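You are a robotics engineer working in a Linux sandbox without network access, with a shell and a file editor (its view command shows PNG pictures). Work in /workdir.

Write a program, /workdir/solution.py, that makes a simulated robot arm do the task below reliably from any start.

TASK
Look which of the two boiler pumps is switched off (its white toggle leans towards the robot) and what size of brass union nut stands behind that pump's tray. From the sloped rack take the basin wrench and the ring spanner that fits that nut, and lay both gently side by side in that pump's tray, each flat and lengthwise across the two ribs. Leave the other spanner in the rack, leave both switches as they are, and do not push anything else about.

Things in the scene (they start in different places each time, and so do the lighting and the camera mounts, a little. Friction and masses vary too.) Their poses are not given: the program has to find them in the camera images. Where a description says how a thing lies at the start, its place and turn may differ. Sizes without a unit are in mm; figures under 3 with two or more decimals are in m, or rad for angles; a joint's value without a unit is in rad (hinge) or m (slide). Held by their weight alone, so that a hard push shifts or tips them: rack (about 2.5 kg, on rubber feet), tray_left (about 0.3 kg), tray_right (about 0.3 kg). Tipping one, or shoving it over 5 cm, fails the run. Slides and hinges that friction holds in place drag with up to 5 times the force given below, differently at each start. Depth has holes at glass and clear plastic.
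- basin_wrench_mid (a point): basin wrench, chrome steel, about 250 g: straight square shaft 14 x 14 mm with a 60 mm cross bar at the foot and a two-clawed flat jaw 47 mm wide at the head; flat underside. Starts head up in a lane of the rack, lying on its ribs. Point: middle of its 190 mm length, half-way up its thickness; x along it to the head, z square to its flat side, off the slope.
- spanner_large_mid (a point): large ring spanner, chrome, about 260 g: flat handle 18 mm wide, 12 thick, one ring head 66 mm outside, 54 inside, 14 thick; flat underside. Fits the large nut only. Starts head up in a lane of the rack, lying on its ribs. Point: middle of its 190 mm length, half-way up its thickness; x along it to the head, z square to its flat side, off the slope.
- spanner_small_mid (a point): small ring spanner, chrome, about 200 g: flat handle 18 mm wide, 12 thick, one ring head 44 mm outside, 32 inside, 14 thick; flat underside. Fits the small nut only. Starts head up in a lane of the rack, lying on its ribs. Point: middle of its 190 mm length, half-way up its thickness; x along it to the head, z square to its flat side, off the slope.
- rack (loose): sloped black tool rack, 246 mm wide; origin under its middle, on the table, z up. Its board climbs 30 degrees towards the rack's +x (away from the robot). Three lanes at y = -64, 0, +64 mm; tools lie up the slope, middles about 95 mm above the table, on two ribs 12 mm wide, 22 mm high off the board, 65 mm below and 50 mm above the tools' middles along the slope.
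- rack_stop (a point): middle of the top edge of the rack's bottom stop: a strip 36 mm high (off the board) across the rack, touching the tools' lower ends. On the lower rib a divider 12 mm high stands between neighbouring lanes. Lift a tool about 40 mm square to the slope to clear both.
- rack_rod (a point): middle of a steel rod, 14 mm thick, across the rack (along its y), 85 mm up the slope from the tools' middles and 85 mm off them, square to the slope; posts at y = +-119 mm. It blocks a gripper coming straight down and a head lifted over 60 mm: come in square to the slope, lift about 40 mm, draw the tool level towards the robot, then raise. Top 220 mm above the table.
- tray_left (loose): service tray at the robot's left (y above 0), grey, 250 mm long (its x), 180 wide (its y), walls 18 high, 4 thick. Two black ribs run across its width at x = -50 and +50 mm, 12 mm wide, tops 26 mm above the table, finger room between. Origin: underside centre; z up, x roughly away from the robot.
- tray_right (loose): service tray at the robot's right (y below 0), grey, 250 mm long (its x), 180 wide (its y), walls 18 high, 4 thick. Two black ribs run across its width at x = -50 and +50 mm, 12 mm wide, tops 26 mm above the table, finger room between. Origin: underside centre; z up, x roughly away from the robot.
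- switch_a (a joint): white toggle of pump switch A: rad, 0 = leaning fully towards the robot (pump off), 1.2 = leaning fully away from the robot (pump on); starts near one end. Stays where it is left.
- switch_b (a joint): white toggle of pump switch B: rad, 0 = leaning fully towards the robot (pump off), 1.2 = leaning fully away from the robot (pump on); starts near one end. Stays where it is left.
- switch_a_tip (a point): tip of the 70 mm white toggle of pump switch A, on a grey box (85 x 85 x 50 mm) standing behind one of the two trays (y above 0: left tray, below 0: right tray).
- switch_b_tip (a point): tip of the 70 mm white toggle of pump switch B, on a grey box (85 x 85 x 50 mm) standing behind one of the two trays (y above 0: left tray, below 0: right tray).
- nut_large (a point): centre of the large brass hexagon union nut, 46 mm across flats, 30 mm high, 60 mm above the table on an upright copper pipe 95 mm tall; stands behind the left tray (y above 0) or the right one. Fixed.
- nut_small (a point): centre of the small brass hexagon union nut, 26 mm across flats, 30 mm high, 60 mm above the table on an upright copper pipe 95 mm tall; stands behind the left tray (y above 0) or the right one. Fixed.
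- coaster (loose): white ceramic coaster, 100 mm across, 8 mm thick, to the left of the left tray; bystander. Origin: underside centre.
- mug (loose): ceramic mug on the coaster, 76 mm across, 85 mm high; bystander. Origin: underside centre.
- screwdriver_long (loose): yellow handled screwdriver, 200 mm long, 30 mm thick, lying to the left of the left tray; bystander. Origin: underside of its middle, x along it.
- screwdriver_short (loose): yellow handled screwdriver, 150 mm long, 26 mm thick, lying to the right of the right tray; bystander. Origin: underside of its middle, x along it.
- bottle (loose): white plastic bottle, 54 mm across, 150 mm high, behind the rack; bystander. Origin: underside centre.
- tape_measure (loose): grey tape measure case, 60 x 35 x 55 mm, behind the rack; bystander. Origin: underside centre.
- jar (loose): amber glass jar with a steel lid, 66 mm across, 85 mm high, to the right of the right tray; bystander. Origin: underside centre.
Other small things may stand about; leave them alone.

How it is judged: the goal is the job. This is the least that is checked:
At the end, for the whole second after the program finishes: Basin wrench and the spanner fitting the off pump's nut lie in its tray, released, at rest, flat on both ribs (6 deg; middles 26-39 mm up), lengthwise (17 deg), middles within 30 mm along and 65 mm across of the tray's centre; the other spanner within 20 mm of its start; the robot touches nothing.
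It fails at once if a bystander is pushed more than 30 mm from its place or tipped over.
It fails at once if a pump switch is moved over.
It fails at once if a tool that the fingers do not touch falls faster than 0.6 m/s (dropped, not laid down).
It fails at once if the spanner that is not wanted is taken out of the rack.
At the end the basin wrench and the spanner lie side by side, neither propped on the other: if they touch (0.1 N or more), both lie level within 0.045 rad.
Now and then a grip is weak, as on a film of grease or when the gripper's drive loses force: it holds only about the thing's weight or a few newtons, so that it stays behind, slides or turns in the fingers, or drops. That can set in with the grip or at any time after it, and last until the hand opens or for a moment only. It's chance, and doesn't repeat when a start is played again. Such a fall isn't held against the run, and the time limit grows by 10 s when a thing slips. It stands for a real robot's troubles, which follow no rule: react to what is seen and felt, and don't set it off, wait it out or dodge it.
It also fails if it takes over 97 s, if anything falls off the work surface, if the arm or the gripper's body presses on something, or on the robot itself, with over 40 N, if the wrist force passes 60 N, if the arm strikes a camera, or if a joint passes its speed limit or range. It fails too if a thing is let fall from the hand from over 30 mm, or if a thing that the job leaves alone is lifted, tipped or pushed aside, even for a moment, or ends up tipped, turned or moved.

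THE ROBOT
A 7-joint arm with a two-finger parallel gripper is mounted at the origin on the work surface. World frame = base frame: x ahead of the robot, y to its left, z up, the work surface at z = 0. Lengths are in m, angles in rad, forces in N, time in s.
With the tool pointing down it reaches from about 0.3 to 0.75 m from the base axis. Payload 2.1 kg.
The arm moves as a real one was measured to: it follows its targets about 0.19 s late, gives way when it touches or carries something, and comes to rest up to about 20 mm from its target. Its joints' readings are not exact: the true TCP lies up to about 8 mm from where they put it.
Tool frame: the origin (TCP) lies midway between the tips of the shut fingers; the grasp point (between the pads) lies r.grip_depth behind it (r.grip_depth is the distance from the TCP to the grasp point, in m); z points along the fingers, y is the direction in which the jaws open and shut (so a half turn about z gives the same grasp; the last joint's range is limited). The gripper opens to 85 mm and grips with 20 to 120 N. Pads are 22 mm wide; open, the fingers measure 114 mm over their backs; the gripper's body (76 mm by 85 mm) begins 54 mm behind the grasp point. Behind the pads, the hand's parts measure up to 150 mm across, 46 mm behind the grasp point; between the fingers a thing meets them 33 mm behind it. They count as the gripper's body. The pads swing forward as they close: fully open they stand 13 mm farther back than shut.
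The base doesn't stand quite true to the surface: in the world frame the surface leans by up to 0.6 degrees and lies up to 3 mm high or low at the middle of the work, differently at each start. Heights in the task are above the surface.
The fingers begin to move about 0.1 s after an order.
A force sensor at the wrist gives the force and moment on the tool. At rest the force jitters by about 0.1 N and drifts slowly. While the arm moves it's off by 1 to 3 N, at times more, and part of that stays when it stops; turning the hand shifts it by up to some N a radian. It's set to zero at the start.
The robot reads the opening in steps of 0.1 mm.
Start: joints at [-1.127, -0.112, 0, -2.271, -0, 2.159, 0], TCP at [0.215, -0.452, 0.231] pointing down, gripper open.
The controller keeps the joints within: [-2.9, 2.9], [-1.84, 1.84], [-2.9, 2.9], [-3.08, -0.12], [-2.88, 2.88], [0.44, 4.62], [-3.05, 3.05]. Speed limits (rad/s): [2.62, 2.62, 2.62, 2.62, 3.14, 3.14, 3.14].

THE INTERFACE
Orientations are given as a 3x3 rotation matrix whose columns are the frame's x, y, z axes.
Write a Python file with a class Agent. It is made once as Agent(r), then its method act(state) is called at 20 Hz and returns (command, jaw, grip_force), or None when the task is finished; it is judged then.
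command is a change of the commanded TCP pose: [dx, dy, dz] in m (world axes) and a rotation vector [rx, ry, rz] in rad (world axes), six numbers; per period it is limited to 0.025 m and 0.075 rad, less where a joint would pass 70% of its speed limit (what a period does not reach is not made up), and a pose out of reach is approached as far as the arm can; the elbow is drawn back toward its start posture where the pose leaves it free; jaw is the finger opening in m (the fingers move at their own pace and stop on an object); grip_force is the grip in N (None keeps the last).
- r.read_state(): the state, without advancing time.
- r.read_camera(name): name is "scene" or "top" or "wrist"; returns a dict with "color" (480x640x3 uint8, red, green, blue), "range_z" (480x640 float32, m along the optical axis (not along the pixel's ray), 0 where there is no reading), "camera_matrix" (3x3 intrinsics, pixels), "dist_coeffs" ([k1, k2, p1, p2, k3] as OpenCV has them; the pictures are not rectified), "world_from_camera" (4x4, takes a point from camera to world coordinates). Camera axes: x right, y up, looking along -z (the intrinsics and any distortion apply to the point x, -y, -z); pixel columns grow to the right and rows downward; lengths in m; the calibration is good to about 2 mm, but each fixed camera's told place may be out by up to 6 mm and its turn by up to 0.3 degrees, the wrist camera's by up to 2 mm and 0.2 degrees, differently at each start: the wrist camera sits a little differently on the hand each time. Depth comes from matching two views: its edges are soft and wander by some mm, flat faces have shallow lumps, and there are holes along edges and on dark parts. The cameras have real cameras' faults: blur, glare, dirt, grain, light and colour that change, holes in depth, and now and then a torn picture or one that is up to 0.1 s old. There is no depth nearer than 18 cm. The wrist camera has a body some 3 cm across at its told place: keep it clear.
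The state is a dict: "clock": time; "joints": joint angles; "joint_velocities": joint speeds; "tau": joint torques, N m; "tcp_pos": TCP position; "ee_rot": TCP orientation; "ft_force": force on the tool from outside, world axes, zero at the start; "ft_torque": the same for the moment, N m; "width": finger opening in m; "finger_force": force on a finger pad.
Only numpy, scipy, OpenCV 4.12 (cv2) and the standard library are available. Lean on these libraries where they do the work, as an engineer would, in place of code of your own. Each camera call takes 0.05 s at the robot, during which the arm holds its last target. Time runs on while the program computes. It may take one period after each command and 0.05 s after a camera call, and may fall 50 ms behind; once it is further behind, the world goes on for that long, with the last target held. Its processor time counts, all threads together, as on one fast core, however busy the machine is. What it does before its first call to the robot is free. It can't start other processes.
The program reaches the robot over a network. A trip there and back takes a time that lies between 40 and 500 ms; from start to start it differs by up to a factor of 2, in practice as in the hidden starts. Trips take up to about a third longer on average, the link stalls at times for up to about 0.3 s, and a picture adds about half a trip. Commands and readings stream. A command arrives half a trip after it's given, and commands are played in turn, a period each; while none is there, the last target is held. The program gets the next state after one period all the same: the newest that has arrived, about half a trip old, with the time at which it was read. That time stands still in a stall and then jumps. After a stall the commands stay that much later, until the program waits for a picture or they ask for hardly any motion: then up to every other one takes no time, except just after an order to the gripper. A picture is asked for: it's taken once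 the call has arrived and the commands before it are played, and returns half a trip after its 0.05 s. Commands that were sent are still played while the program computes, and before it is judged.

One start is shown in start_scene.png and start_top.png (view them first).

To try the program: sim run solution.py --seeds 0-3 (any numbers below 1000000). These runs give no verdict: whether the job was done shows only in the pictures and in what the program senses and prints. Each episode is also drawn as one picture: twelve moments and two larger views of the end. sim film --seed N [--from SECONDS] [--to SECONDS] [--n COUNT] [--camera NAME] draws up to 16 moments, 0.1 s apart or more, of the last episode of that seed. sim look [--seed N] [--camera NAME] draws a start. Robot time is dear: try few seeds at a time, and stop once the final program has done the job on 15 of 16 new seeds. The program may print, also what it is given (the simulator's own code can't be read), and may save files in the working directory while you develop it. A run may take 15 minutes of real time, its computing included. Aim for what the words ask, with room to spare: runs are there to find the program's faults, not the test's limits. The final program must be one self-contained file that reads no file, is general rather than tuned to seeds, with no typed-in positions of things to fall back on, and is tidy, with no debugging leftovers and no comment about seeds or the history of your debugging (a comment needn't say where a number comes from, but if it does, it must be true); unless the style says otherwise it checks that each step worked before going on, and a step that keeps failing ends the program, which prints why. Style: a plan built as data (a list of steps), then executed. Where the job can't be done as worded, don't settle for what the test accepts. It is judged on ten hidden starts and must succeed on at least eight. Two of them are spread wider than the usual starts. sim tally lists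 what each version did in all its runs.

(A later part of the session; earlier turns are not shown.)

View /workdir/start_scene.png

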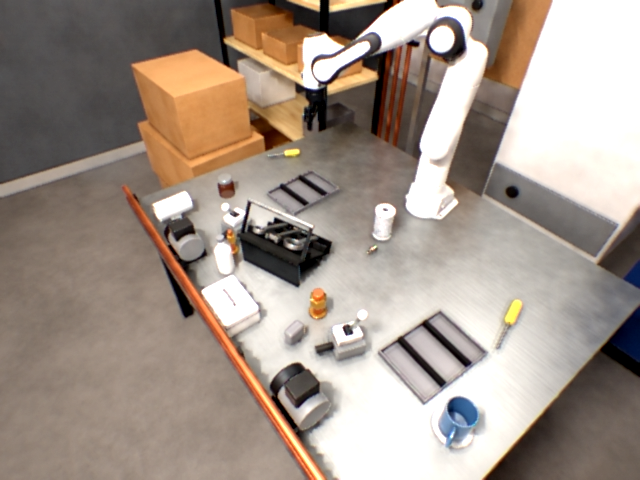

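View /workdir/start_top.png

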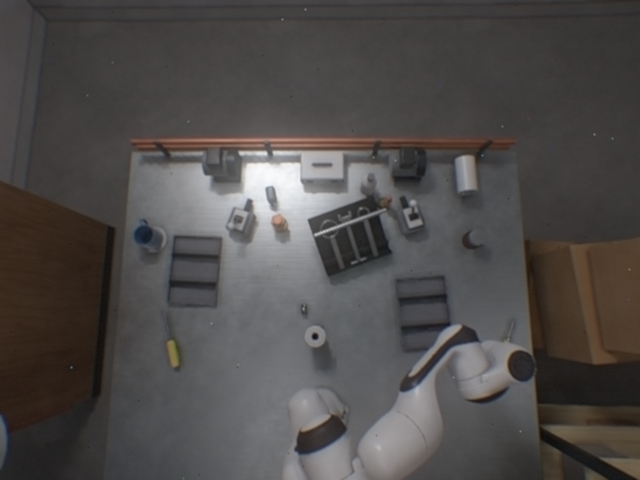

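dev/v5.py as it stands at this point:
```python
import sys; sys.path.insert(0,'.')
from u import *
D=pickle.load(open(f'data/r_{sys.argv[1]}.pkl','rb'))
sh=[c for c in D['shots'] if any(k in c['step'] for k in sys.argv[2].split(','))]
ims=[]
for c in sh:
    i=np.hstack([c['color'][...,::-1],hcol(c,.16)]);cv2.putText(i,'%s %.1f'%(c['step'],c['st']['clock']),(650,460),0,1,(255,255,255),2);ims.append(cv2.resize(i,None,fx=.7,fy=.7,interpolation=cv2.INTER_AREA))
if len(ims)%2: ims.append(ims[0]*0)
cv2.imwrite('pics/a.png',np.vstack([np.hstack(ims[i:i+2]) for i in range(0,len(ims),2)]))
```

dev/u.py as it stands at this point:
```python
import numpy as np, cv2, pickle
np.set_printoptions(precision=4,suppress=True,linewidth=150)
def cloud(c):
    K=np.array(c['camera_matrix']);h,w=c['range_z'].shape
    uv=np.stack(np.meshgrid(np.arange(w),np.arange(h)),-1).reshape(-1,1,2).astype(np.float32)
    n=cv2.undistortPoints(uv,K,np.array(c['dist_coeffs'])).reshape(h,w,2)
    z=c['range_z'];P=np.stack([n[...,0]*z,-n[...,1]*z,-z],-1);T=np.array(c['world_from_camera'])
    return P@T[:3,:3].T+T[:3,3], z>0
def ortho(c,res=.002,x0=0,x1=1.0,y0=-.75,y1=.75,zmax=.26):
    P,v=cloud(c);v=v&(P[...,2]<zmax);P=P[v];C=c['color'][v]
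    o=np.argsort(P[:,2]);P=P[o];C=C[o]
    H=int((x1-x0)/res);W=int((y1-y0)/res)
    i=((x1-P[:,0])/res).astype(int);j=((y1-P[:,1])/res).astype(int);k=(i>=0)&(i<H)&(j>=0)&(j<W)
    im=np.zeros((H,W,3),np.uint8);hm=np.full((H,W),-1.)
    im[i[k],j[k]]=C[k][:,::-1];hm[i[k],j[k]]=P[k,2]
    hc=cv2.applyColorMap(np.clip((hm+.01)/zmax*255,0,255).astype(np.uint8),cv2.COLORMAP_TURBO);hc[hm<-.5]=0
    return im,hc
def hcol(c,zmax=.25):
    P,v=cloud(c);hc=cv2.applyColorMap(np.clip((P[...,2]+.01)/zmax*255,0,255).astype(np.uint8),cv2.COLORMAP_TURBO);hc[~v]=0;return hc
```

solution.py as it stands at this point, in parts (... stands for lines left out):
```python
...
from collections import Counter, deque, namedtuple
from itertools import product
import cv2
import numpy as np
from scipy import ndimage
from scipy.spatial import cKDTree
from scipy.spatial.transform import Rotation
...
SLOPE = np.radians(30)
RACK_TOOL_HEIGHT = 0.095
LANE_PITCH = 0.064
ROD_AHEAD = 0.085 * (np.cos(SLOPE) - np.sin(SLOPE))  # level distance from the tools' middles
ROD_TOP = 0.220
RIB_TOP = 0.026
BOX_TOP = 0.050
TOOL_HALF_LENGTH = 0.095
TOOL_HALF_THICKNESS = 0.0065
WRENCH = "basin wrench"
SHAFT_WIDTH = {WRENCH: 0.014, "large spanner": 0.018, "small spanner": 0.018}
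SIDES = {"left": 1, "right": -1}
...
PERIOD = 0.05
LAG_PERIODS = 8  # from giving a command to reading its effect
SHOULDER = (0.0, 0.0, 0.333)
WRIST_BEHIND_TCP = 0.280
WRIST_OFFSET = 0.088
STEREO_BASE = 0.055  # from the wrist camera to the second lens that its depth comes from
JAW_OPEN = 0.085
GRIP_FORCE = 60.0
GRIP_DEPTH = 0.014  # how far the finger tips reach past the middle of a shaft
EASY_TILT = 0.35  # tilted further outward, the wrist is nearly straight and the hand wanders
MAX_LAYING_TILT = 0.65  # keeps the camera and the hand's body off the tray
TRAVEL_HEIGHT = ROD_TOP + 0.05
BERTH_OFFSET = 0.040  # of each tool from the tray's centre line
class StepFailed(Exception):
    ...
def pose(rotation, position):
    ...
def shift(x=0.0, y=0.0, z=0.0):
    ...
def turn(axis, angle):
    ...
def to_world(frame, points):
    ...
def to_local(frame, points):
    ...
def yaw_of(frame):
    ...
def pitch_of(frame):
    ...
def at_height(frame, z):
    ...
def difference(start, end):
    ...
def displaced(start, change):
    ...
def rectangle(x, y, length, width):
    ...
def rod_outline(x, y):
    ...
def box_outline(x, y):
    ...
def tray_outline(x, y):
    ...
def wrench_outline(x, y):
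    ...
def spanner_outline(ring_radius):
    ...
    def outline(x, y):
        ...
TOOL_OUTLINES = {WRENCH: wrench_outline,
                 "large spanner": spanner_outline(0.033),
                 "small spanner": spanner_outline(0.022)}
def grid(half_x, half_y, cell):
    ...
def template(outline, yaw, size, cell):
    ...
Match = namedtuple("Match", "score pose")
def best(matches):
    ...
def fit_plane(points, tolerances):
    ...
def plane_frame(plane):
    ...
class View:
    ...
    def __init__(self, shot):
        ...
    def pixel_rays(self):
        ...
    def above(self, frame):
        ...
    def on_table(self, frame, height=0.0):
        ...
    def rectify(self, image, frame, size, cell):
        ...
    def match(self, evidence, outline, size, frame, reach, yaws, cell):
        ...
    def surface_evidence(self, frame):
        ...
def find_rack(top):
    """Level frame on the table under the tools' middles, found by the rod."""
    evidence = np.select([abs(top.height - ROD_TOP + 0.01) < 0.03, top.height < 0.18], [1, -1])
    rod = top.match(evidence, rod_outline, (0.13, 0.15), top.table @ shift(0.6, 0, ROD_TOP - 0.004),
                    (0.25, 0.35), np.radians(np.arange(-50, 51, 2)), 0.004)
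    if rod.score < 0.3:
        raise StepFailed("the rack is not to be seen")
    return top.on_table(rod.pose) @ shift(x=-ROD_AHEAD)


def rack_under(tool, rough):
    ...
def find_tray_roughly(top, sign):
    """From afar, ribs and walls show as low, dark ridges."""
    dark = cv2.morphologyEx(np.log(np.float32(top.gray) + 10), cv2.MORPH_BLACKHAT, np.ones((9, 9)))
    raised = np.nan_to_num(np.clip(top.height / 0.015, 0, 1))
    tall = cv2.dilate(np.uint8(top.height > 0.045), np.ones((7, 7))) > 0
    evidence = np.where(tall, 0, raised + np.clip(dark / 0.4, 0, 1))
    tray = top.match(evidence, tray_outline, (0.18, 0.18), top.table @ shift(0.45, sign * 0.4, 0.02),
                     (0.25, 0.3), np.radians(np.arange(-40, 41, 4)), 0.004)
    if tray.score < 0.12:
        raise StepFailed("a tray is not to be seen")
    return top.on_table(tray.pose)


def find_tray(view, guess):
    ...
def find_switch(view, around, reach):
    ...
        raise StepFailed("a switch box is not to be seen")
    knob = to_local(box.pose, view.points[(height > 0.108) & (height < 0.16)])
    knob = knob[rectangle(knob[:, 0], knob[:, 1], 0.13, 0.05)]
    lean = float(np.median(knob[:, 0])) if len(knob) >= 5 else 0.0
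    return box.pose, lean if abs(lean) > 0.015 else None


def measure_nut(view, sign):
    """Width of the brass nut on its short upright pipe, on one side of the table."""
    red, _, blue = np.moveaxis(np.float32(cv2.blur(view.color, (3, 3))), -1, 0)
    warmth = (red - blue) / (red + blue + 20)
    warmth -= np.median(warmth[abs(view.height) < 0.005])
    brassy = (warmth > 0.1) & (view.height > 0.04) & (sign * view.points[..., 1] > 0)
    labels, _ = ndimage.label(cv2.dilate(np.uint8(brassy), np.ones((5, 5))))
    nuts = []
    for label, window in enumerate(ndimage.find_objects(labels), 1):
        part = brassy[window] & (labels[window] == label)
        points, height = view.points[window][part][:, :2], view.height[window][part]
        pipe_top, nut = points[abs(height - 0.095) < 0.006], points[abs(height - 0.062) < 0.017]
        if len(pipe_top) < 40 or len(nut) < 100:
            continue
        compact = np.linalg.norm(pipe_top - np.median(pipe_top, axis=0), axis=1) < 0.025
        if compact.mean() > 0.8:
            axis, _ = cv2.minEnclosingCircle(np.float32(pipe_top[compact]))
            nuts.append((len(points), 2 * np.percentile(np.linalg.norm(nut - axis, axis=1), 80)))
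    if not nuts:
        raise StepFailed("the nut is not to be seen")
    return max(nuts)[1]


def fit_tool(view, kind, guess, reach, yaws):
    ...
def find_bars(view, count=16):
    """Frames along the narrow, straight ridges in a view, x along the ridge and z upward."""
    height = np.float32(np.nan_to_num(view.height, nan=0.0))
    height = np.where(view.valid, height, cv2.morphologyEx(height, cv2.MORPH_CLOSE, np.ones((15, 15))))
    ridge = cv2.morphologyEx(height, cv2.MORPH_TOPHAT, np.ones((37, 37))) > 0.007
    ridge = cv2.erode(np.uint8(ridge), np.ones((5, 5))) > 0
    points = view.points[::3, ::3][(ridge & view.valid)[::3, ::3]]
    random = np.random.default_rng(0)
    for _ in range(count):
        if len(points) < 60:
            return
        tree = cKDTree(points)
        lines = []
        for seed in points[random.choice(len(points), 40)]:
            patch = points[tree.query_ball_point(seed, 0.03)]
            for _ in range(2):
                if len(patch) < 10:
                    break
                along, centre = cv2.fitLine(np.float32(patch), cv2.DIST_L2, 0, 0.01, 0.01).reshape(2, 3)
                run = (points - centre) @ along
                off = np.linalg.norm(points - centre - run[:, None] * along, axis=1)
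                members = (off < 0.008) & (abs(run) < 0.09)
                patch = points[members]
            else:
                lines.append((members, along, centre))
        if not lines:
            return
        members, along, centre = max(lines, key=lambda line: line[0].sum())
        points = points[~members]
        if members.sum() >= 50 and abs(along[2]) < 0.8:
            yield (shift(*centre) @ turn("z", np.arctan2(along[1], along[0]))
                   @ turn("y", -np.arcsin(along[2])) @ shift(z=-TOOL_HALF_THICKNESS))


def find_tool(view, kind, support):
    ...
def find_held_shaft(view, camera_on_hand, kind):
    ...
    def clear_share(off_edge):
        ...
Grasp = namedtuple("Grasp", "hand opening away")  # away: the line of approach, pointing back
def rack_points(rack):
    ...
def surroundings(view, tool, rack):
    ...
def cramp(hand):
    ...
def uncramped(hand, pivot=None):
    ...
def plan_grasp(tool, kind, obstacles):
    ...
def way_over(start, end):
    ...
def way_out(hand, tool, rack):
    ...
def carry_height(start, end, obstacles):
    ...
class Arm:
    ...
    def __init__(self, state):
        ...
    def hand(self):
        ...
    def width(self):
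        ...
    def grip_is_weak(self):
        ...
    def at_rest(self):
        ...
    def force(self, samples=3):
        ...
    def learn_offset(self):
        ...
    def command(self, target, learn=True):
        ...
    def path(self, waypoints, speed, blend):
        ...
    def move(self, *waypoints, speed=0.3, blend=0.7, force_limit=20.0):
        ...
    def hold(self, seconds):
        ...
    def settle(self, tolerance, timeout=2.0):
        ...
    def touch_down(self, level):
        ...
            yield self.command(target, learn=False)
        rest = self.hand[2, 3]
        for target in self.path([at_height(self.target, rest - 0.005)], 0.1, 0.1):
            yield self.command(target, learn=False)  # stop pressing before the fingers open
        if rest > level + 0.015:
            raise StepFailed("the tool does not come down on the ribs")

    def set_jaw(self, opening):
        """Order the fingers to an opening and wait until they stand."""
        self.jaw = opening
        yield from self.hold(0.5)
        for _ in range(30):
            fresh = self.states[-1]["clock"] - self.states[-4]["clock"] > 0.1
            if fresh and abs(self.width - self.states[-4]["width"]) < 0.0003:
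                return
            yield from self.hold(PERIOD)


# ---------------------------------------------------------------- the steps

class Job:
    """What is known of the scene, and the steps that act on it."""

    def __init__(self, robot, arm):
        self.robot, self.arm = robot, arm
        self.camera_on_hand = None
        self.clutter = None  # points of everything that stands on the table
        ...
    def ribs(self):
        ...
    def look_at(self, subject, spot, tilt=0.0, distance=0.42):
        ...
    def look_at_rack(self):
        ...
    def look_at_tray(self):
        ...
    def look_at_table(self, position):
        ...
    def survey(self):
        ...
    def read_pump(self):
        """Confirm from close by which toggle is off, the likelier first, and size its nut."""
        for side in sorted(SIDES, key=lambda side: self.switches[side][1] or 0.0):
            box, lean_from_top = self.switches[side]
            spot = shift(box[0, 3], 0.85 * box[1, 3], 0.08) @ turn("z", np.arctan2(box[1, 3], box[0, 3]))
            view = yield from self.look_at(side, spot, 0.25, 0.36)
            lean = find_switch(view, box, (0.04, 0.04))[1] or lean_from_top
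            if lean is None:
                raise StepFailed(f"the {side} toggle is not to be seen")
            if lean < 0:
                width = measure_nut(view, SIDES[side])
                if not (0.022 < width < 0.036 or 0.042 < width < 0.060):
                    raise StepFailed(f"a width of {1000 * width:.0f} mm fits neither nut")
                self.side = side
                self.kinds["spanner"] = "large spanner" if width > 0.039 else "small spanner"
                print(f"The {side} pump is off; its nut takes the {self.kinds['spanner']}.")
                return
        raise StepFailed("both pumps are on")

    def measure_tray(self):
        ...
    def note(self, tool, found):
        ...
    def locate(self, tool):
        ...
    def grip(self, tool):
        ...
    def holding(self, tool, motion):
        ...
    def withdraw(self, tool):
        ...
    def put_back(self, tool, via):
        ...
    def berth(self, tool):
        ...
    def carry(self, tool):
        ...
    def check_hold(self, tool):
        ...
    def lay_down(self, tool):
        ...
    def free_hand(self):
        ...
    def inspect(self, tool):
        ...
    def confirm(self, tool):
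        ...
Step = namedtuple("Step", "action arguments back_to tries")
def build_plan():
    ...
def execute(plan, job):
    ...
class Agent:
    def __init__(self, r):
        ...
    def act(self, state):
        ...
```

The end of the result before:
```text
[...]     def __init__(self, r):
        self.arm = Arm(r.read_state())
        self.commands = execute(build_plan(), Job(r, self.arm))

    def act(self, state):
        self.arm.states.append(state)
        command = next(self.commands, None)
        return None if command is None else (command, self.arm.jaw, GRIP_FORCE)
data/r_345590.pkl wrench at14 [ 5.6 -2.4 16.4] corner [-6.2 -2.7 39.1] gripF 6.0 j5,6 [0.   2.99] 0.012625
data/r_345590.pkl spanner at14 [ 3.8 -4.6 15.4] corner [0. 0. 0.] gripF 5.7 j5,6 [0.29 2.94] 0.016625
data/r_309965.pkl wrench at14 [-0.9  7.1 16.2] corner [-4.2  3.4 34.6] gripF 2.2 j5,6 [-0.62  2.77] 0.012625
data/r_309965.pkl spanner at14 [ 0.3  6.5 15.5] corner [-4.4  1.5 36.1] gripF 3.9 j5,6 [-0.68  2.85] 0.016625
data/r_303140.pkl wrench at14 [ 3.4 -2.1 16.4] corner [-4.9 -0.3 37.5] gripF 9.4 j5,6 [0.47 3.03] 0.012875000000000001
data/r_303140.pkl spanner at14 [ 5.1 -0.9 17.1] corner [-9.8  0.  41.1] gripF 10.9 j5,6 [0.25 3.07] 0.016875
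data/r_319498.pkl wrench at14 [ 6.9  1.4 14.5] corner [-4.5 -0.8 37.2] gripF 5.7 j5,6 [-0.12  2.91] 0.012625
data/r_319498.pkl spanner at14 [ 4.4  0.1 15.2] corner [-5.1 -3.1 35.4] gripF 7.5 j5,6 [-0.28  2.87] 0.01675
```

```bash
cd /workdir; python3 - <<'E'
s=open('solution.py').read()
def rep(a,b):
    global s
    assert s.count(a)==1,a
    s=s.replace(a,b)
a=s.index("    def set_jaw");b=s.index("\n\n# ---------------------------------------------------------------- the steps")
s=s[:a]+'''    def set_jaw(self, opening, timeout=2.0):
        """Order the fingers to an opening and wait until they have moved and stand again."""
        self.jaw, before = opening, self.width
        for _ in range(round(timeout / PERIOD)):
            yield from self.hold(PERIOD)
            earlier = self.states[-4]
            obeyed = abs(self.width - before) > 0.003 or abs(self.width - opening) < 0.003
            fresh = self.states[-1]["clock"] - earlier["clock"] > 0.1
            if obeyed and fresh and abs(self.width - earlier["width"]) < 0.0003:
                return
'''+s[b:]
rep("for seed in points","for start in points");rep("query_ball_point(seed,","query_ball_point(start,")
rep('''    rod = top.match(evidence, rod_outline, (0.13, 0.15), top.table @ shift(0.6, 0, ROD_TOP - 0.004),
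                    (0.25, 0.35), np.radians(np.arange(-50, 51, 2)), 0.004)''','''    search_area = top.table @ shift(0.6, 0, ROD_TOP - 0.004), (0.25, 0.35)
    rod = top.match(evidence, rod_outline, (0.13, 0.15), *search_area,
                    np.radians(np.arange(-50, 51, 2)), 0.004)''')
rep('''    tray = top.match(evidence, tray_outline, (0.18, 0.18), top.table @ shift(0.45, sign * 0.4, 0.02),
                     (0.25, 0.3), np.radians(np.arange(-40, 41, 4)), 0.004)''','''    search_area = top.table @ shift(0.45, sign * 0.4, 0.02), (0.25, 0.3)
    tray = top.match(evidence, tray_outline, (0.18, 0.18), *search_area,
                     np.radians(np.arange(-40, 41, 4)), 0.004)''')
open('solution.py','w').write(s)
E
cat > dev/x6.py <<'E'
_B=Agent
class Agent(_B):
    n=Counter()
    def act(s,st):
        k=D['step'];s.n[k]+=1
        if s.n[k]=={'withdraw wrench':3,'withdraw spanner':14}.get(k): st=dict(st,finger_force=7.)
        return super().act(st)
E
cat solution.py dev/tail.py dev/x1.py dev/x6.py > dbg.py; sim run dbg.py --seeds 17
```

```text
seed 17: ran (75.49 s, 1.12 s of it while the program computed)
  peaks (forces smoothed over 0.04 s; joint_speed as a share of its limit): {'wrist_N': 7.41, 'joint_speed': 0.3}
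  printed:
    The left pump is off; its nut takes the large spanner.
    Step 'withdraw wrench' failed (1 of 4): the grip has gone weak.
    39.2 wrench [ 0.004   0.0381 -0.0002] [ 0.999  -0.0436  0.0061]
    Step 'withdraw spanner' failed (1 of 4): the grip has gone weak.
    71.4 spanner [ 0.006  -0.046  -0.0015] [ 1.     -0.      0.0068]
    other moved [-0.0009 -0.0004 -0.0006 -0.0021  0.0002  0.0063]
    Both tools lie in the tray.
    data/r_336840.pkl j4min -2.67 j6max 3.01 |j7| 0.41
seed 17 drawn, picture: /workdir/pics/film_53_17.png
1 run
```

```bash
cd /workdir; sim run solution.py --seeds 100-107
```

```text
seed 100: ran (56.71 s, 0.25 s of it while the program computed)
  peaks (forces smoothed over 0.04 s; joint_speed as a share of its limit): {'wrist_N': 6.21, 'joint_speed': 0.38}
  printed:
    The left pump is off; its nut takes the small spanner.
    Both tools lie in the tray.
seed 101: ran (52.89 s, 0.19 s of it while the program computed)
  peaks (forces smoothed over 0.04 s; joint_speed as a share of its limit): {'wrist_N': 7.5, 'joint_speed': 0.32}
  printed:
    The left pump is off; its nut takes the large spanner.
    Both tools lie in the tray.
seed 102: ran (56.79 s, 0.28 s of it while the program computed)
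  peaks (forces smoothed over 0.04 s; joint_speed as a share of its limit): {'wrist_N': 7.48, 'joint_speed': 0.37}
  printed:
    The left pump is off; its nut takes the large spanner.
    Both tools lie in the tray.
seed 103: ran (53.74 s, 0.18 s of it while the program computed)
  peaks (forces smoothed over 0.04 s; joint_speed as a share of its limit): {'wrist_N': 5.68, 'joint_speed': 0.29}
  printed:
    Step 'read_pump' failed (1 of 4): a width of 158 mm fits neither nut.
    Step 'read_pump' failed (2 of 4): a width of 169 mm fits neither nut.
    The left pump is off; its nut takes the small spanner.
    Both tools lie in the tray.
seed 104: ran (55.73 s, 0.15 s of it while the program computed)
  peaks (forces smoothed over 0.04 s; joint_speed as a share of its limit): {'wrist_N': 8.4, 'joint_speed': 0.36}
  printed:
    The right pump is off; its nut takes the large spanner.
    Both tools lie in the tray.
seed 105: ran (62.98 s, 0.14 s of it while the program computed)
  peaks (forces smoothed over 0.04 s; joint_speed as a share of its limit): {'wrist_N': 5.45, 'joint_speed': 0.27}
  printed:
    The right pump is off; its nut takes the large spanner.
    Step 'withdraw spanner' failed (1 of 4): the grip has gone weak.
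    Both tools lie in the tray.
seed 106: ran (51.67 s, 0.17 s of it while the program computed)
  peaks (forces smoothed over 0.04 s; joint_speed as a share of its limit): {'wrist_N': 7.64, 'joint_speed': 0.32}
  printed:
    The left pump is off; its nut takes the small spanner.
    Both tools lie in the tray.
seed 107: ran (49.5 s, 0.18 s of it while the program computed)
  peaks (forces smoothed over 0.04 s; joint_speed as a share of its limit): {'wrist_N': 6.63, 'joint_speed': 0.29}
  printed:
    The left pump is off; its nut takes the large spanner.
    Both tools lie in the tray.
seed 100 drawn, picture: /workdir/pics/film_61_100.png
seed 101 drawn, picture: /workdir/pics/film_61_101.png
seed 102 drawn, picture: /workdir/pics/film_61_102.png
seed 103 drawn, picture: /workdir/pics/film_61_103.png
seed 104 drawn, picture: /workdir/pics/film_61_104.png
seed 105 drawn, picture: /workdir/pics/film_61_105.png
seed 106 drawn, picture: /workdir/pics/film_61_106.png
seed 107 drawn, picture: /workdir/pics/film_61_107.png
8 run
```

```bash
cd /workdir; cat > dev/x7.py <<'E'
VERB=False
_bp=build_plan
def build_plan(): return _bp()[:2]
E
cat solution.py dev/tail.py dev/x7.py > dbg.py; sim run dbg.py --seeds 103; f=$(ls -t data/r_*|head -1); f=${f#data/r_}; python3 dev/v5.py ${f%.pkl} read_pump
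```

View /workdir/pics/a.png

```text
seed 103: ran (10.23 s, 0.21 s of it while the program computed)
  peaks (forces smoothed over 0.04 s; joint_speed as a share of its limit): {'wrist_N': 1.26, 'joint_speed': 0.28}
  printed:
    Step 'read_pump' failed (1 of 4): a width of 159 mm fits neither nut.
    Step 'read_pump' failed (2 of 4): a width of 171 mm fits neither nut.
    The left pump is off; its nut takes the small spanner.
    Both tools lie in the tray.
    data/r_315810.pkl j4min -2.49 j6max 2.26 |j7| 0.11
seed 103 drawn, picture: /workdir/pics/film_62_103.png
1 run
```

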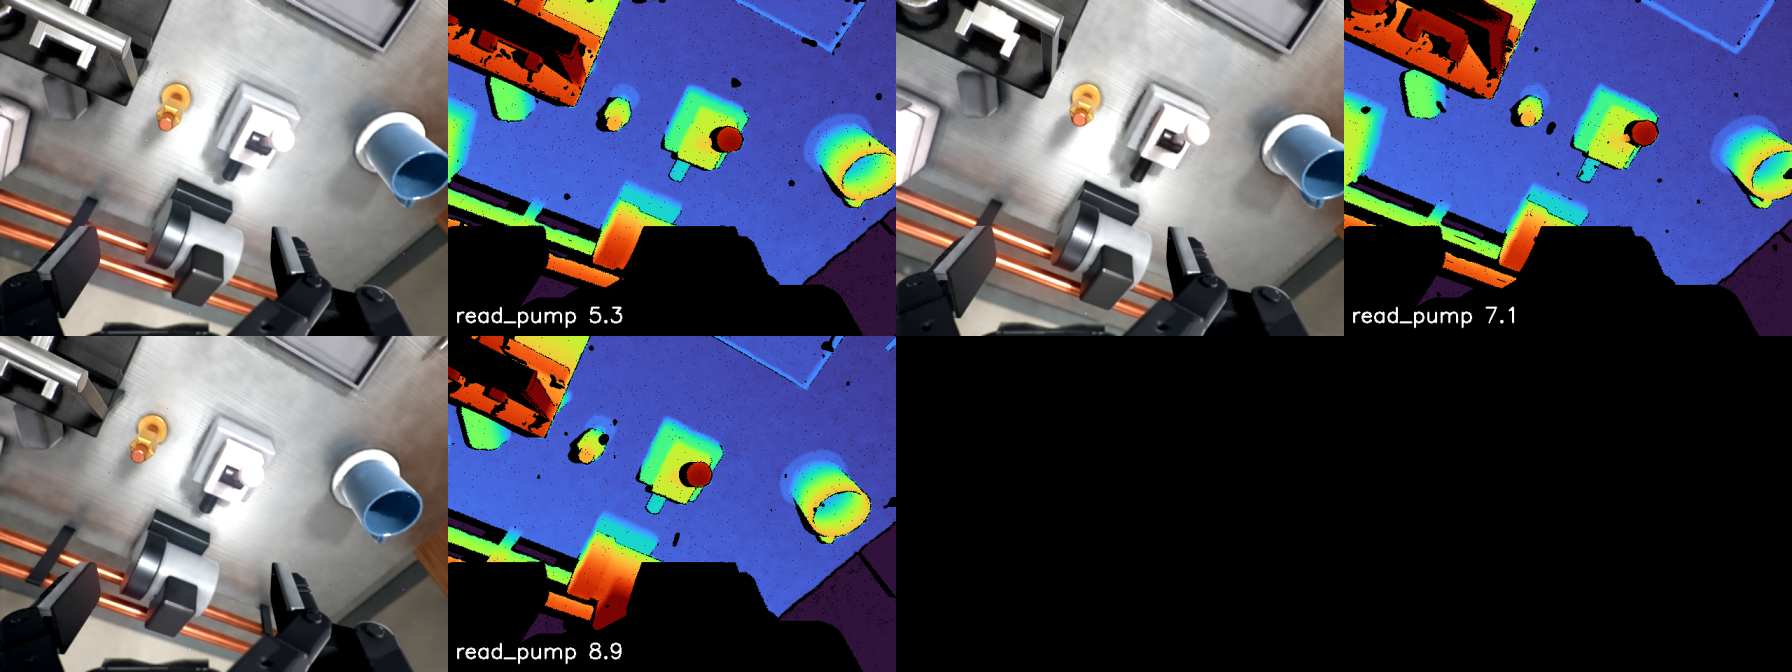

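```bash
cd /workdir; python3 - <<'E'
s=open('solution.py').read()
a=s.index("        compact = np.linalg.norm(pipe_top");b=s.index("    if not nuts:")
s=s[:a]+'''        compact = np.linalg.norm(pipe_top - np.median(pipe_top, axis=0), axis=1) < 0.025
        if compact.mean() < 0.8 or np.percentile(height, 95) > 0.105:
            continue
        axis, _ = cv2.minEnclosingCircle(np.float32(pipe_top[compact]))
        width = 2 * np.percentile(np.linalg.norm(nut - axis, axis=1), 80)
        centred = np.linalg.norm(nut.mean(axis=0) - axis) < 0.4 * width
        if centred and width < 0.065:  # unlike a stretch of the copper pipes along the wall
            nuts.append((len(points), width))
'''+s[b:]
open('solution.py','w').write(s)
E
cat > dev/t6.py <<'E'
import sys,glob; sys.path.insert(0,'.')
from u import *
src=open('solution.py').read().replace("        if centred and","        print('[%.2f %.2f w%.3f c%.2f n%d]'%(*axis,width,np.linalg.norm(nut.mean(axis=0)-axis)/width,len(pipe_top)),end=' ')\n        if centred and");S={};exec(src,S)
for f in sorted(glob.glob('data/r_*')):
  D=pickle.load(open(f,'rb'))
  for c in D['shots']:
    if c['step']=='read_pump': print(S['measure_nut'](S['View'](c),S['SIDES'][D['shots'][-1]['side'] or 'left']))
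E
python3 dev/t6.py
```

```text
[0.64 0.32 w0.049 c0.27 n1200] 0.04885643320180294
[0.63 0.14 w0.048 c0.24 n1569] 0.04785373488077056
[0.62 -0.26 w0.028 c0.26 n368] 0.027809149425364502
[0.67 -0.31 w0.049 c0.29 n1265] 0.049245203517655704
[0.72 0.16 w0.049 c0.29 n1222] 0.04865935032582358
[0.66 0.23 w0.048 c0.26 n1409] 0.04757409107167411
[0.67 0.29 w0.029 c0.29 n307] 0.0285639644500318
[0.68 -0.22 w0.027 c0.28 n327] 0.027103461766755703
[0.65 -0.32 w0.027 c0.26 n319] 0.027219134963869702
[0.71 -0.18 w0.030 c0.30 n329] 0.02978950589320285
[0.71 0.25 w0.029 c0.29 n321] 0.028719546518505824
[0.71 0.25 w0.026 c0.24 n307] 0.025982510601053933
[0.71 0.25 w0.028 c0.27 n307] 0.027543140162353773
[0.72 -0.17 w0.049 c0.30 n1113] 0.04889381738125497
[0.68 -0.24 w0.048 c0.27 n1389] 0.048155459963816746
[0.63 -0.34 w0.027 c0.28 n322] 0.026950090661032246
[0.69 0.19 w0.049 c0.28 n1400] 0.049254567652747244
[0.62 -0.31 w0.028 c0.26 n334] 0.02767777406119506
[0.72 -0.15 w0.048 c0.27 n1416] 0.04824271484398675
[0.72 0.24 w0.049 c0.30 n783] 0.049048559623204535
[0.70 0.16 w0.027 c0.27 n400] 0.02711136366006776
```

```bash
cd /workdir; sed -i 's/< 0.4 \* width/< 0.45 * width/' solution.py; sim run solution.py --seeds 200-207 | grep -v drawn
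```

```text
seed 200: ran (62.84 s, 0.23 s of it while the program computed)
  peaks (forces smoothed over 0.04 s; joint_speed as a share of its limit): {'wrist_N': 7.69, 'joint_speed': 0.32}
  printed:
    The left pump is off; its nut takes the large spanner.
    Step 'withdraw wrench' failed (1 of 4): the grip has gone weak.
    Both tools lie in the tray.
seed 201: ran (49.86 s, 0.23 s of it while the program computed)
  peaks (forces smoothed over 0.04 s; joint_speed as a share of its limit): {'wrist_N': 8.04, 'joint_speed': 0.32}
  printed:
    The right pump is off; its nut takes the large spanner.
    Both tools lie in the tray.
seed 202: ran (65.11 s, 0.29 s of it while the program computed)
  peaks (forces smoothed over 0.04 s; joint_speed as a share of its limit): {'wrist_N': 6.55, 'joint_speed': 0.27}
  printed:
    The left pump is off; its nut takes the small spanner.
    Step 'withdraw spanner' failed (1 of 4): the grip has gone weak.
    Both tools lie in the tray.
seed 203: ran (52.28 s, 0.23 s of it while the program computed)
  peaks (forces smoothed over 0.04 s; joint_speed as a share of its limit): {'wrist_N': 8.3, 'joint_speed': 0.24}
  printed:
    The right pump is off; its nut takes the small spanner.
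    Both tools lie in the tray.
seed 204: ran (54.54 s, 0.16 s of it while the program computed)
  peaks (forces smoothed over 0.04 s; joint_speed as a share of its limit): {'wrist_N': 8.12, 'joint_speed': 0.3}
  printed:
    The left pump is off; its nut takes the small spanner.
    Both tools lie in the tray.
seed 205: ran (50.01 s, 0.17 s of it while the program computed)
  peaks (forces smoothed over 0.04 s; joint_speed as a share of its limit): {'wrist_N': 6.37, 'joint_speed': 0.33}
  printed:
    The right pump is off; its nut takes the large spanner.
    Both tools lie in the tray.
seed 206: ran (49.97 s, 0.17 s of it while the program computed)
  peaks (forces smoothed over 0.04 s; joint_speed as a share of its limit): {'wrist_N': 7.74, 'joint_speed': 0.29}
  printed:
    The left pump is off; its nut takes the small spanner.
    Both tools lie in the tray.
seed 207: ran (51.58 s, 0.17 s of it while the program computed)
  peaks (forces smoothed over 0.04 s; joint_speed as a share of its limit): {'wrist_N': 8.34, 'joint_speed': 0.32}
  printed:
    The right pump is off; its nut takes the small spanner.
    Both tools lie in the tray.
8 run
```

```bash
cd /workdir; sim run solution.py --seeds 208-215 | grep -v drawn; python3 - <<'E'
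import cv2,glob,numpy as np
for n,r in (('a',range(200,208)),('b',range(208,216))):
    t=[]
    for s in r:
        i=cv2.imread(glob.glob(f'pics/film_*_{s}.png')[0]);w=i[675:1035,130:450];top=cv2.resize(i[795:1035,690:1110],(630,360),interpolation=cv2.INTER_CUBIC)
        k=np.hstack([w,top]);cv2.putText(k,str(s),(5,30),0,1,(0,255,255),2);t.append(k)
    cv2.imwrite(f'pics/{n}.png',np.vstack([np.hstack(t[j:j+2]) for j in range(0,8,2)]))
E
```

View /workdir/pics/a.png

View /workdir/pics/b.png

```text
seed 208: ran (11.17 s, 0.08 s of it while the program computed)
  peaks (forces smoothed over 0.04 s; joint_speed as a share of its limit): {'wrist_N': 1.21, 'joint_speed': 0.2}
  printed:
    Step 'read_pump' failed (1 of 4): the nut is not to be seen.
    Step 'read_pump' failed (2 of 4): the nut is not to be seen.
    Step 'read_pump' failed (3 of 4): the nut is not to be seen.
    Step 'read_pump' failed (4 of 4): the nut is not to be seen.
    Giving up: the job is not done.
seed 209: ran (49.86 s, 0.17 s of it while the program computed)
  peaks (forces smoothed over 0.04 s; joint_speed as a share of its limit): {'wrist_N': 8.38, 'joint_speed': 0.38}
  printed:
    The right pump is off; its nut takes the small spanner.
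    Both tools lie in the tray.
seed 210: ran (51.06 s, 0.17 s of it while the program computed)
  peaks (forces smoothed over 0.04 s; joint_speed as a share of its limit): {'wrist_N': 6.91, 'joint_speed': 0.38}
  printed:
    The right pump is off; its nut takes the small spanner.
    Both tools lie in the tray.
seed 211: ran (52.92 s, 0.17 s of it while the program computed)
  peaks (forces smoothed over 0.04 s; joint_speed as a share of its limit): {'wrist_N': 9.28, 'joint_speed': 0.3}
  printed:
    The right pump is off; its nut takes the large spanner.
    Both tools lie in the tray.
seed 212: ran (50.65 s, 0.19 s of it while the program computed)
  peaks (forces smoothed over 0.04 s; joint_speed as a share of its limit): {'wrist_N': 6.87, 'joint_speed': 0.33}
  printed:
    The right pump is off; its nut takes the large spanner.
    Both tools lie in the tray.
seed 213: ran (50.26 s, 0.17 s of it while the program computed)
  peaks (forces smoothed over 0.04 s; joint_speed as a share of its limit): {'wrist_N': 7.17, 'joint_speed': 0.28}
  printed:
    The left pump is off; its nut takes the small spanner.
    Both tools lie in the tray.
seed 214: ran (52.33 s, 0.17 s of it while the program computed)
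  peaks (forces smoothed over 0.04 s; joint_speed as a share of its limit): {'wrist_N': 5.45, 'joint_speed': 0.32}
  printed:
    The right pump is off; its nut takes the small spanner.
    Both tools lie in the tray.
seed 215: ran (52.36 s, 0.17 s of it while the program computed)
  peaks (forces smoothed over 0.04 s; joint_speed as a share of its limit): {'wrist_N': 8.02, 'joint_speed': 0.29}
  printed:
    The left pump is off; its nut takes the small spanner.
    Both tools lie in the tray.
8 run
```

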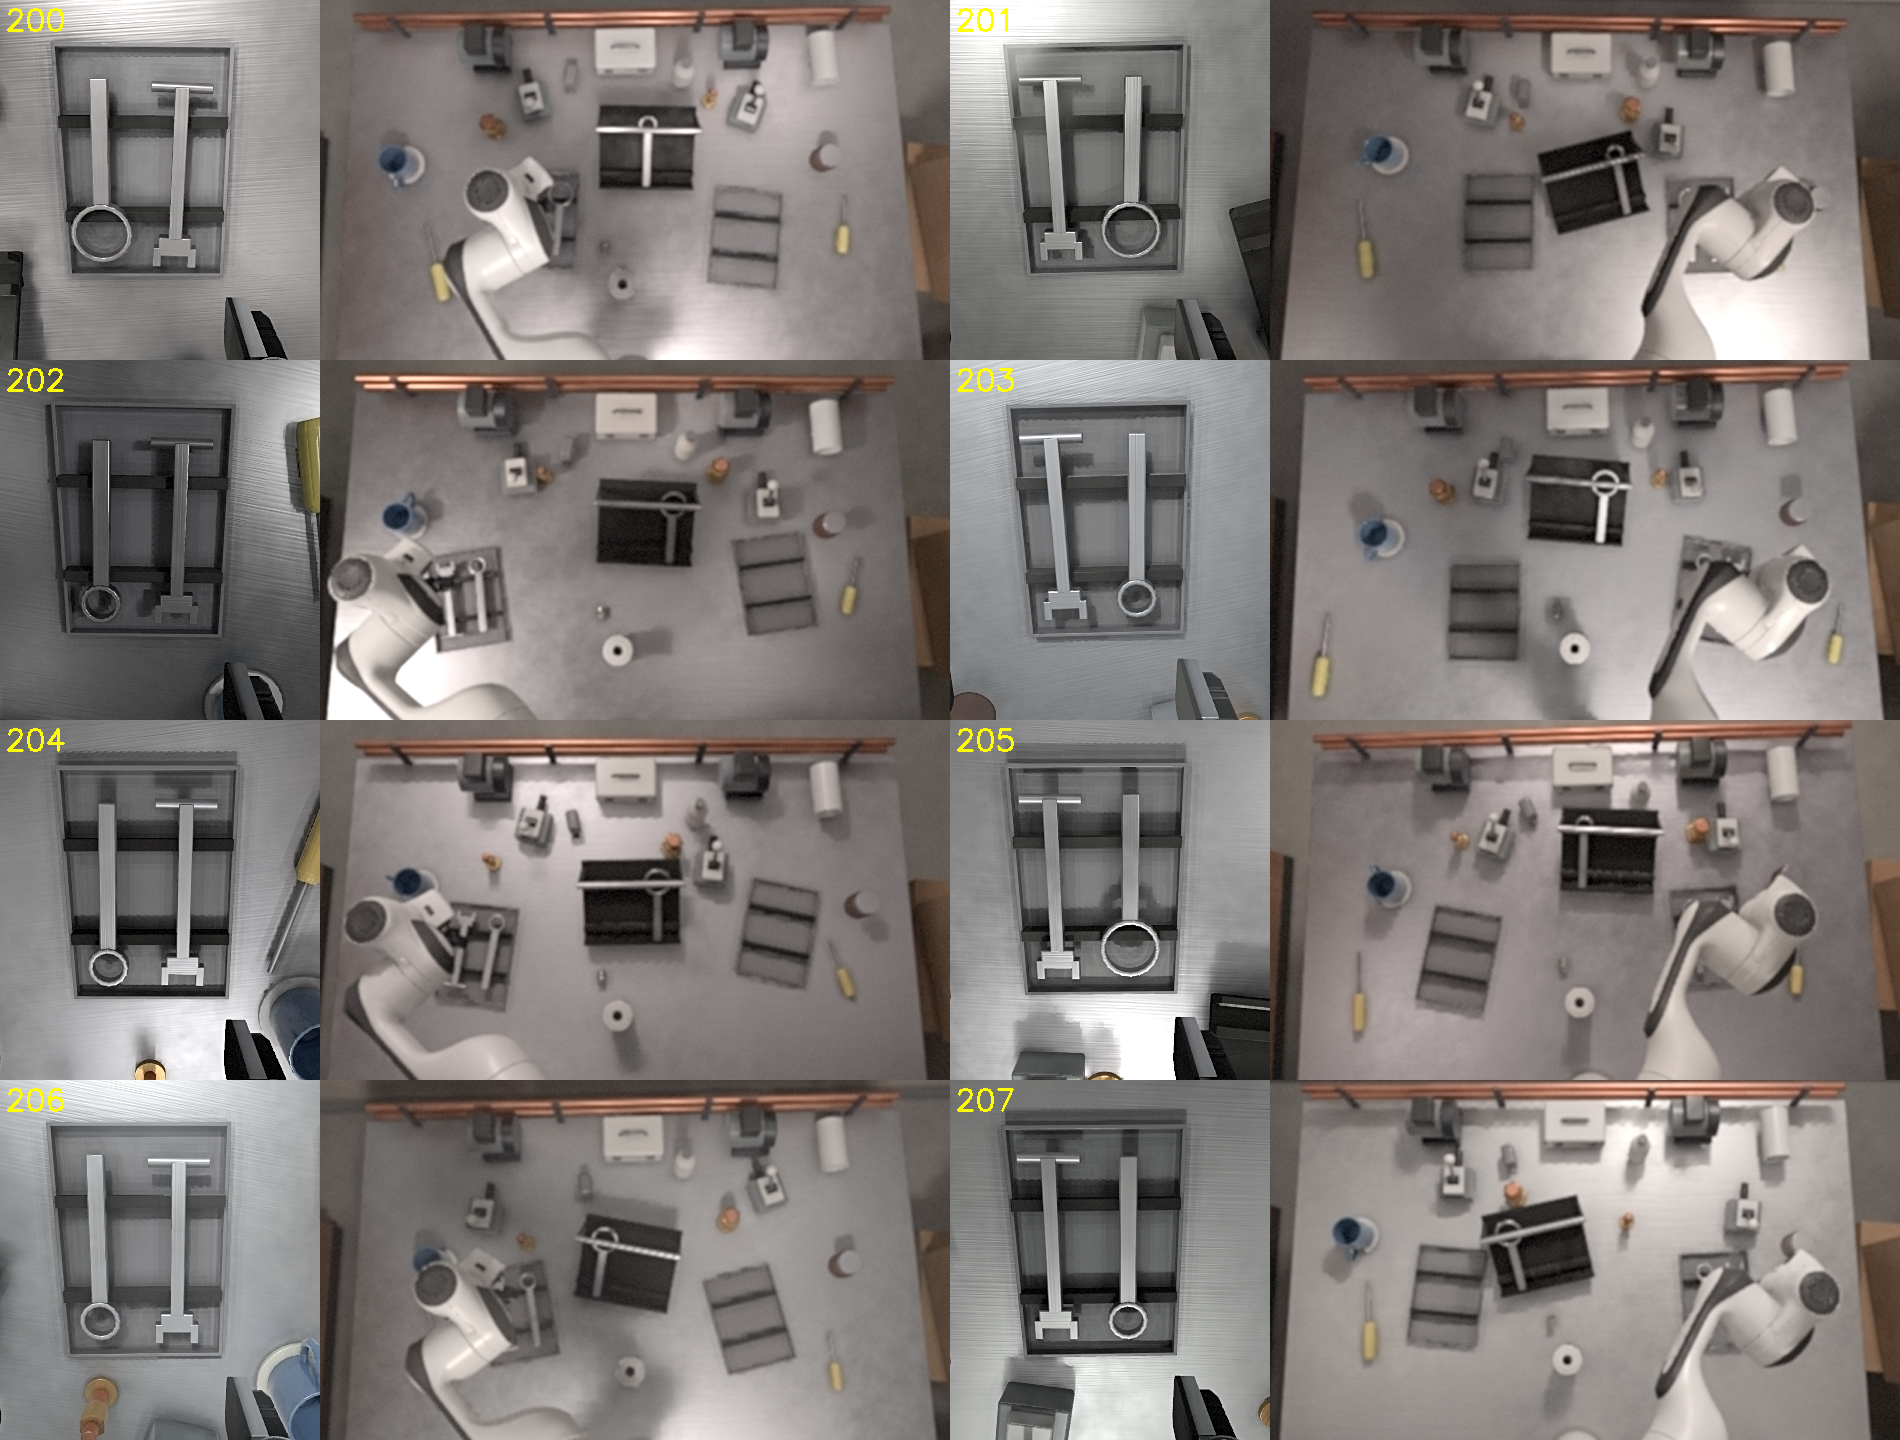

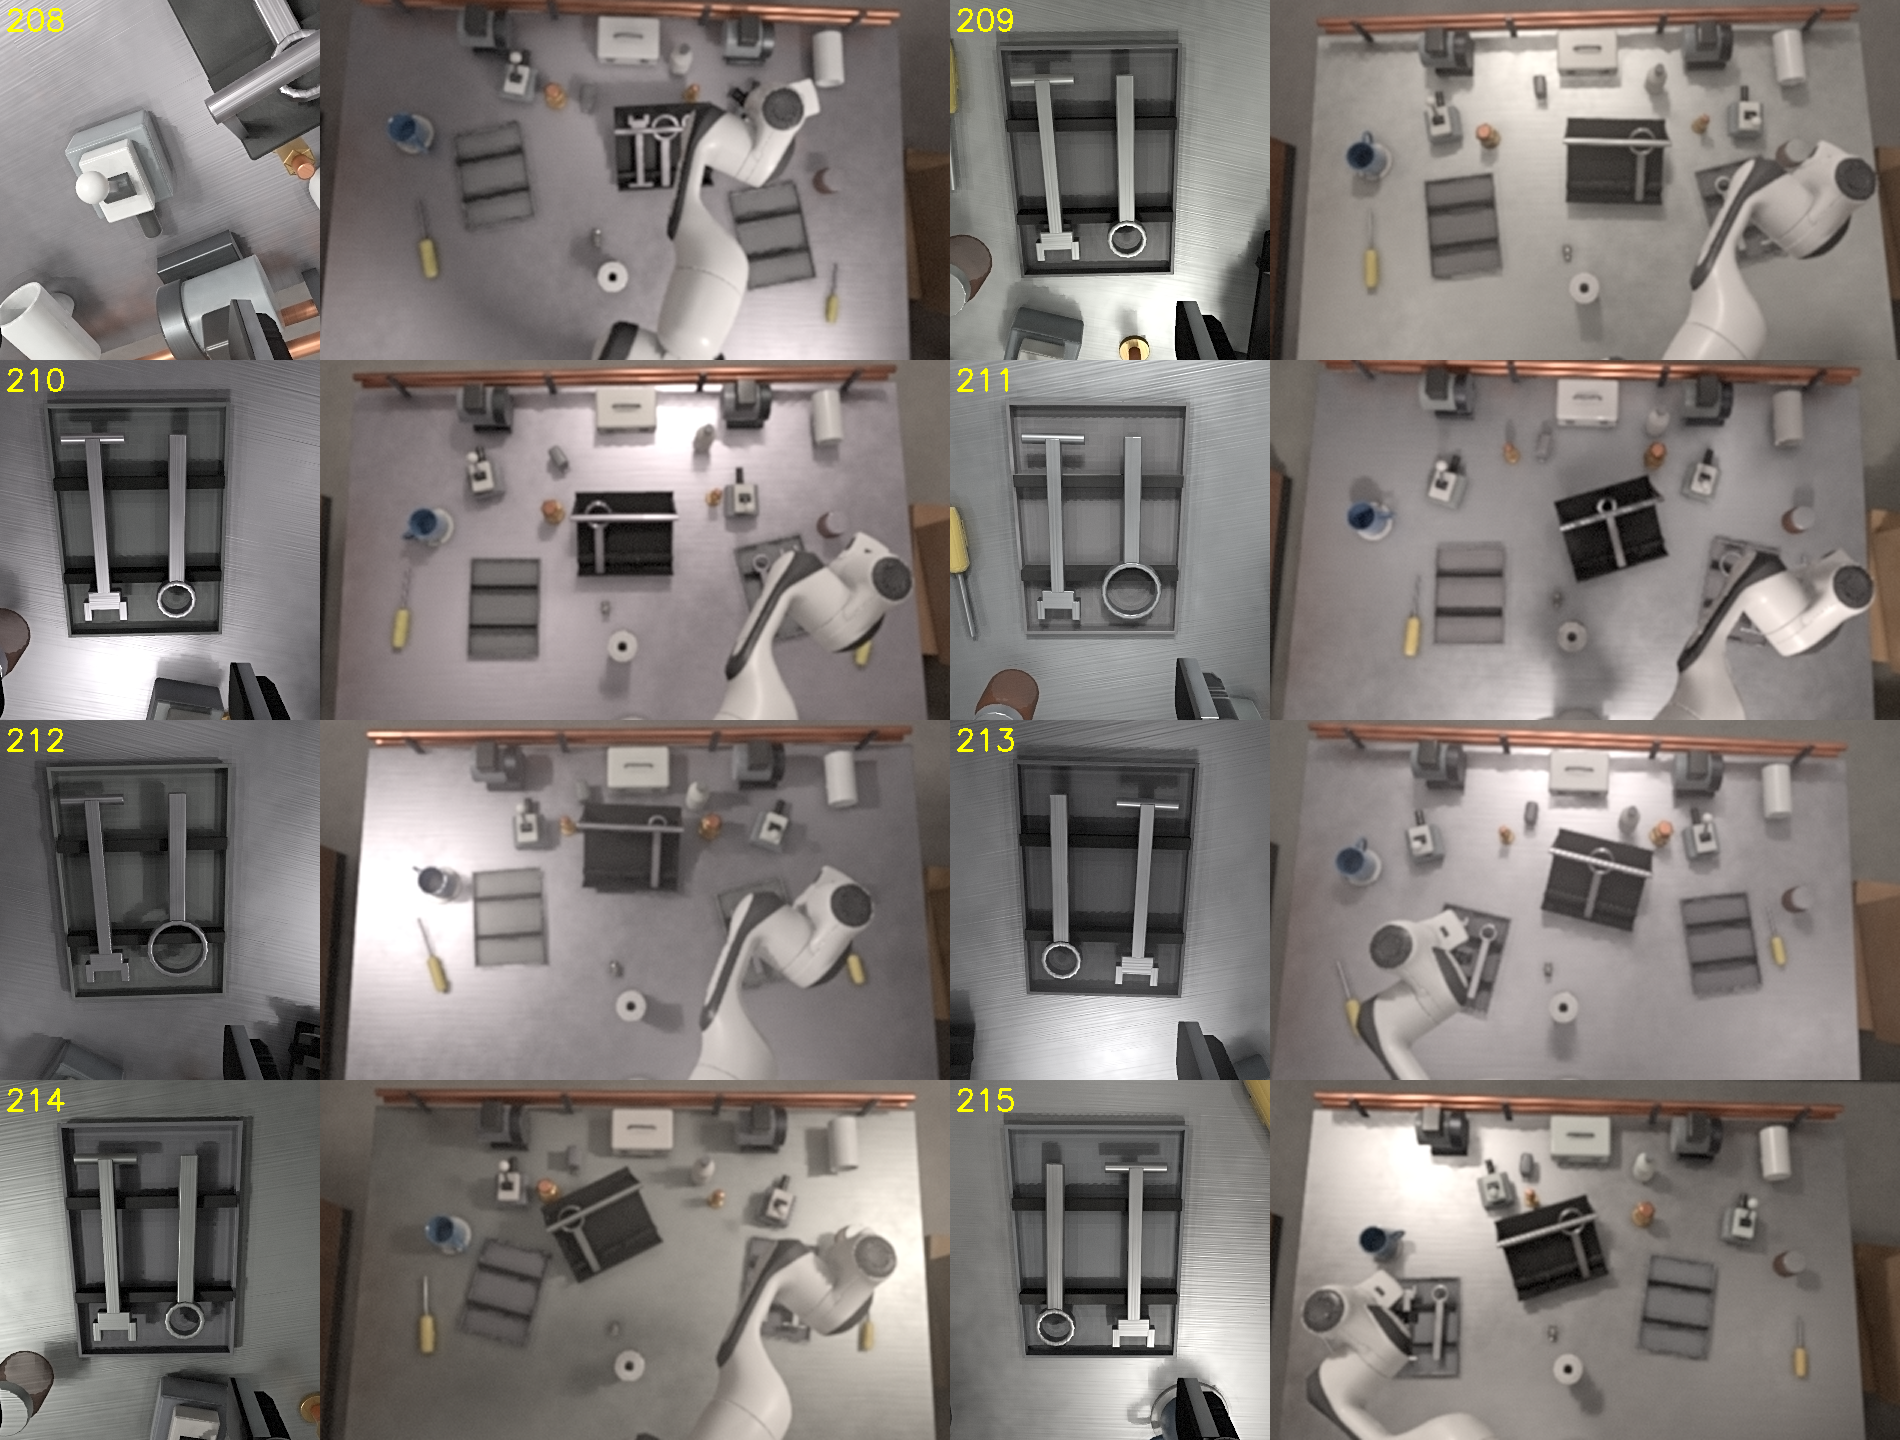

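```bash
cd /workdir; sim tally | tail -25; grep -niE "seed|pickle|open\(|debug" solution.py; rm -rf dbg.py __pycache__; wc -l solution.py
```

```text
versions 1-4: 16 runs
version 5, dbg.py: 2 runs, on seeds 6-7; peak wrist force 18 N, highest fall 158 mm, largest shift of a thing to be left alone 76 mm
version 6, dev/dump2.py: 24 runs, on seeds 10-33; peak wrist force 0 N, highest fall 0 mm, largest shift of a thing to be left alone 0 mm
version 7, dbg.py: 2 runs, on seeds 8,21; peak wrist force 9 N, highest fall 141 mm, largest shift of a thing to be left alone 0 mm
version 8, dbg.py: 1 runs, on seeds 30; peak wrist force 17 N, highest fall 3 mm, largest shift of a thing to be left alone 0 mm
version 9, dbg.py: 1 runs, on seeds 25; peak wrist force 17 N, highest fall 5 mm, largest shift of a thing to be left alone 0 mm
version 10, dbg.py: 1 runs, on seeds 25; peak wrist force 6 N, highest fall 0 mm, largest shift of a thing to be left alone 0 mm
version 11, dbg.py: 1 runs, on seeds 22; peak wrist force 13 N, highest fall 1 mm, largest shift of a thing to be left alone 0 mm
version 12, dbg.py: 4 runs, on seeds 11,13,18,23; peak wrist force 10 N, highest fall 0 mm, largest shift of a thing to be left alone 0 mm
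version 13, dbg.py: 1 runs, on seeds 17; peak wrist force 7 N, highest fall 0 mm, largest shift of a thing to be left alone 0 mm
version 14, solution.py: 8 runs, on seeds 100-107; peak wrist force 8 N, highest fall 0 mm, largest shift of a thing to be left alone 0 mm
version 15, dbg.py: 1 runs, on seeds 103; peak wrist force 1 N, highest fall 0 mm, largest shift of a thing to be left alone 0 mm
version 16, solution.py as it stands: 16 runs, on seeds 200-215; peak wrist force 9 N, highest fall 0 mm, largest shift of a thing to be left alone 0 mm
961 solution.py
```

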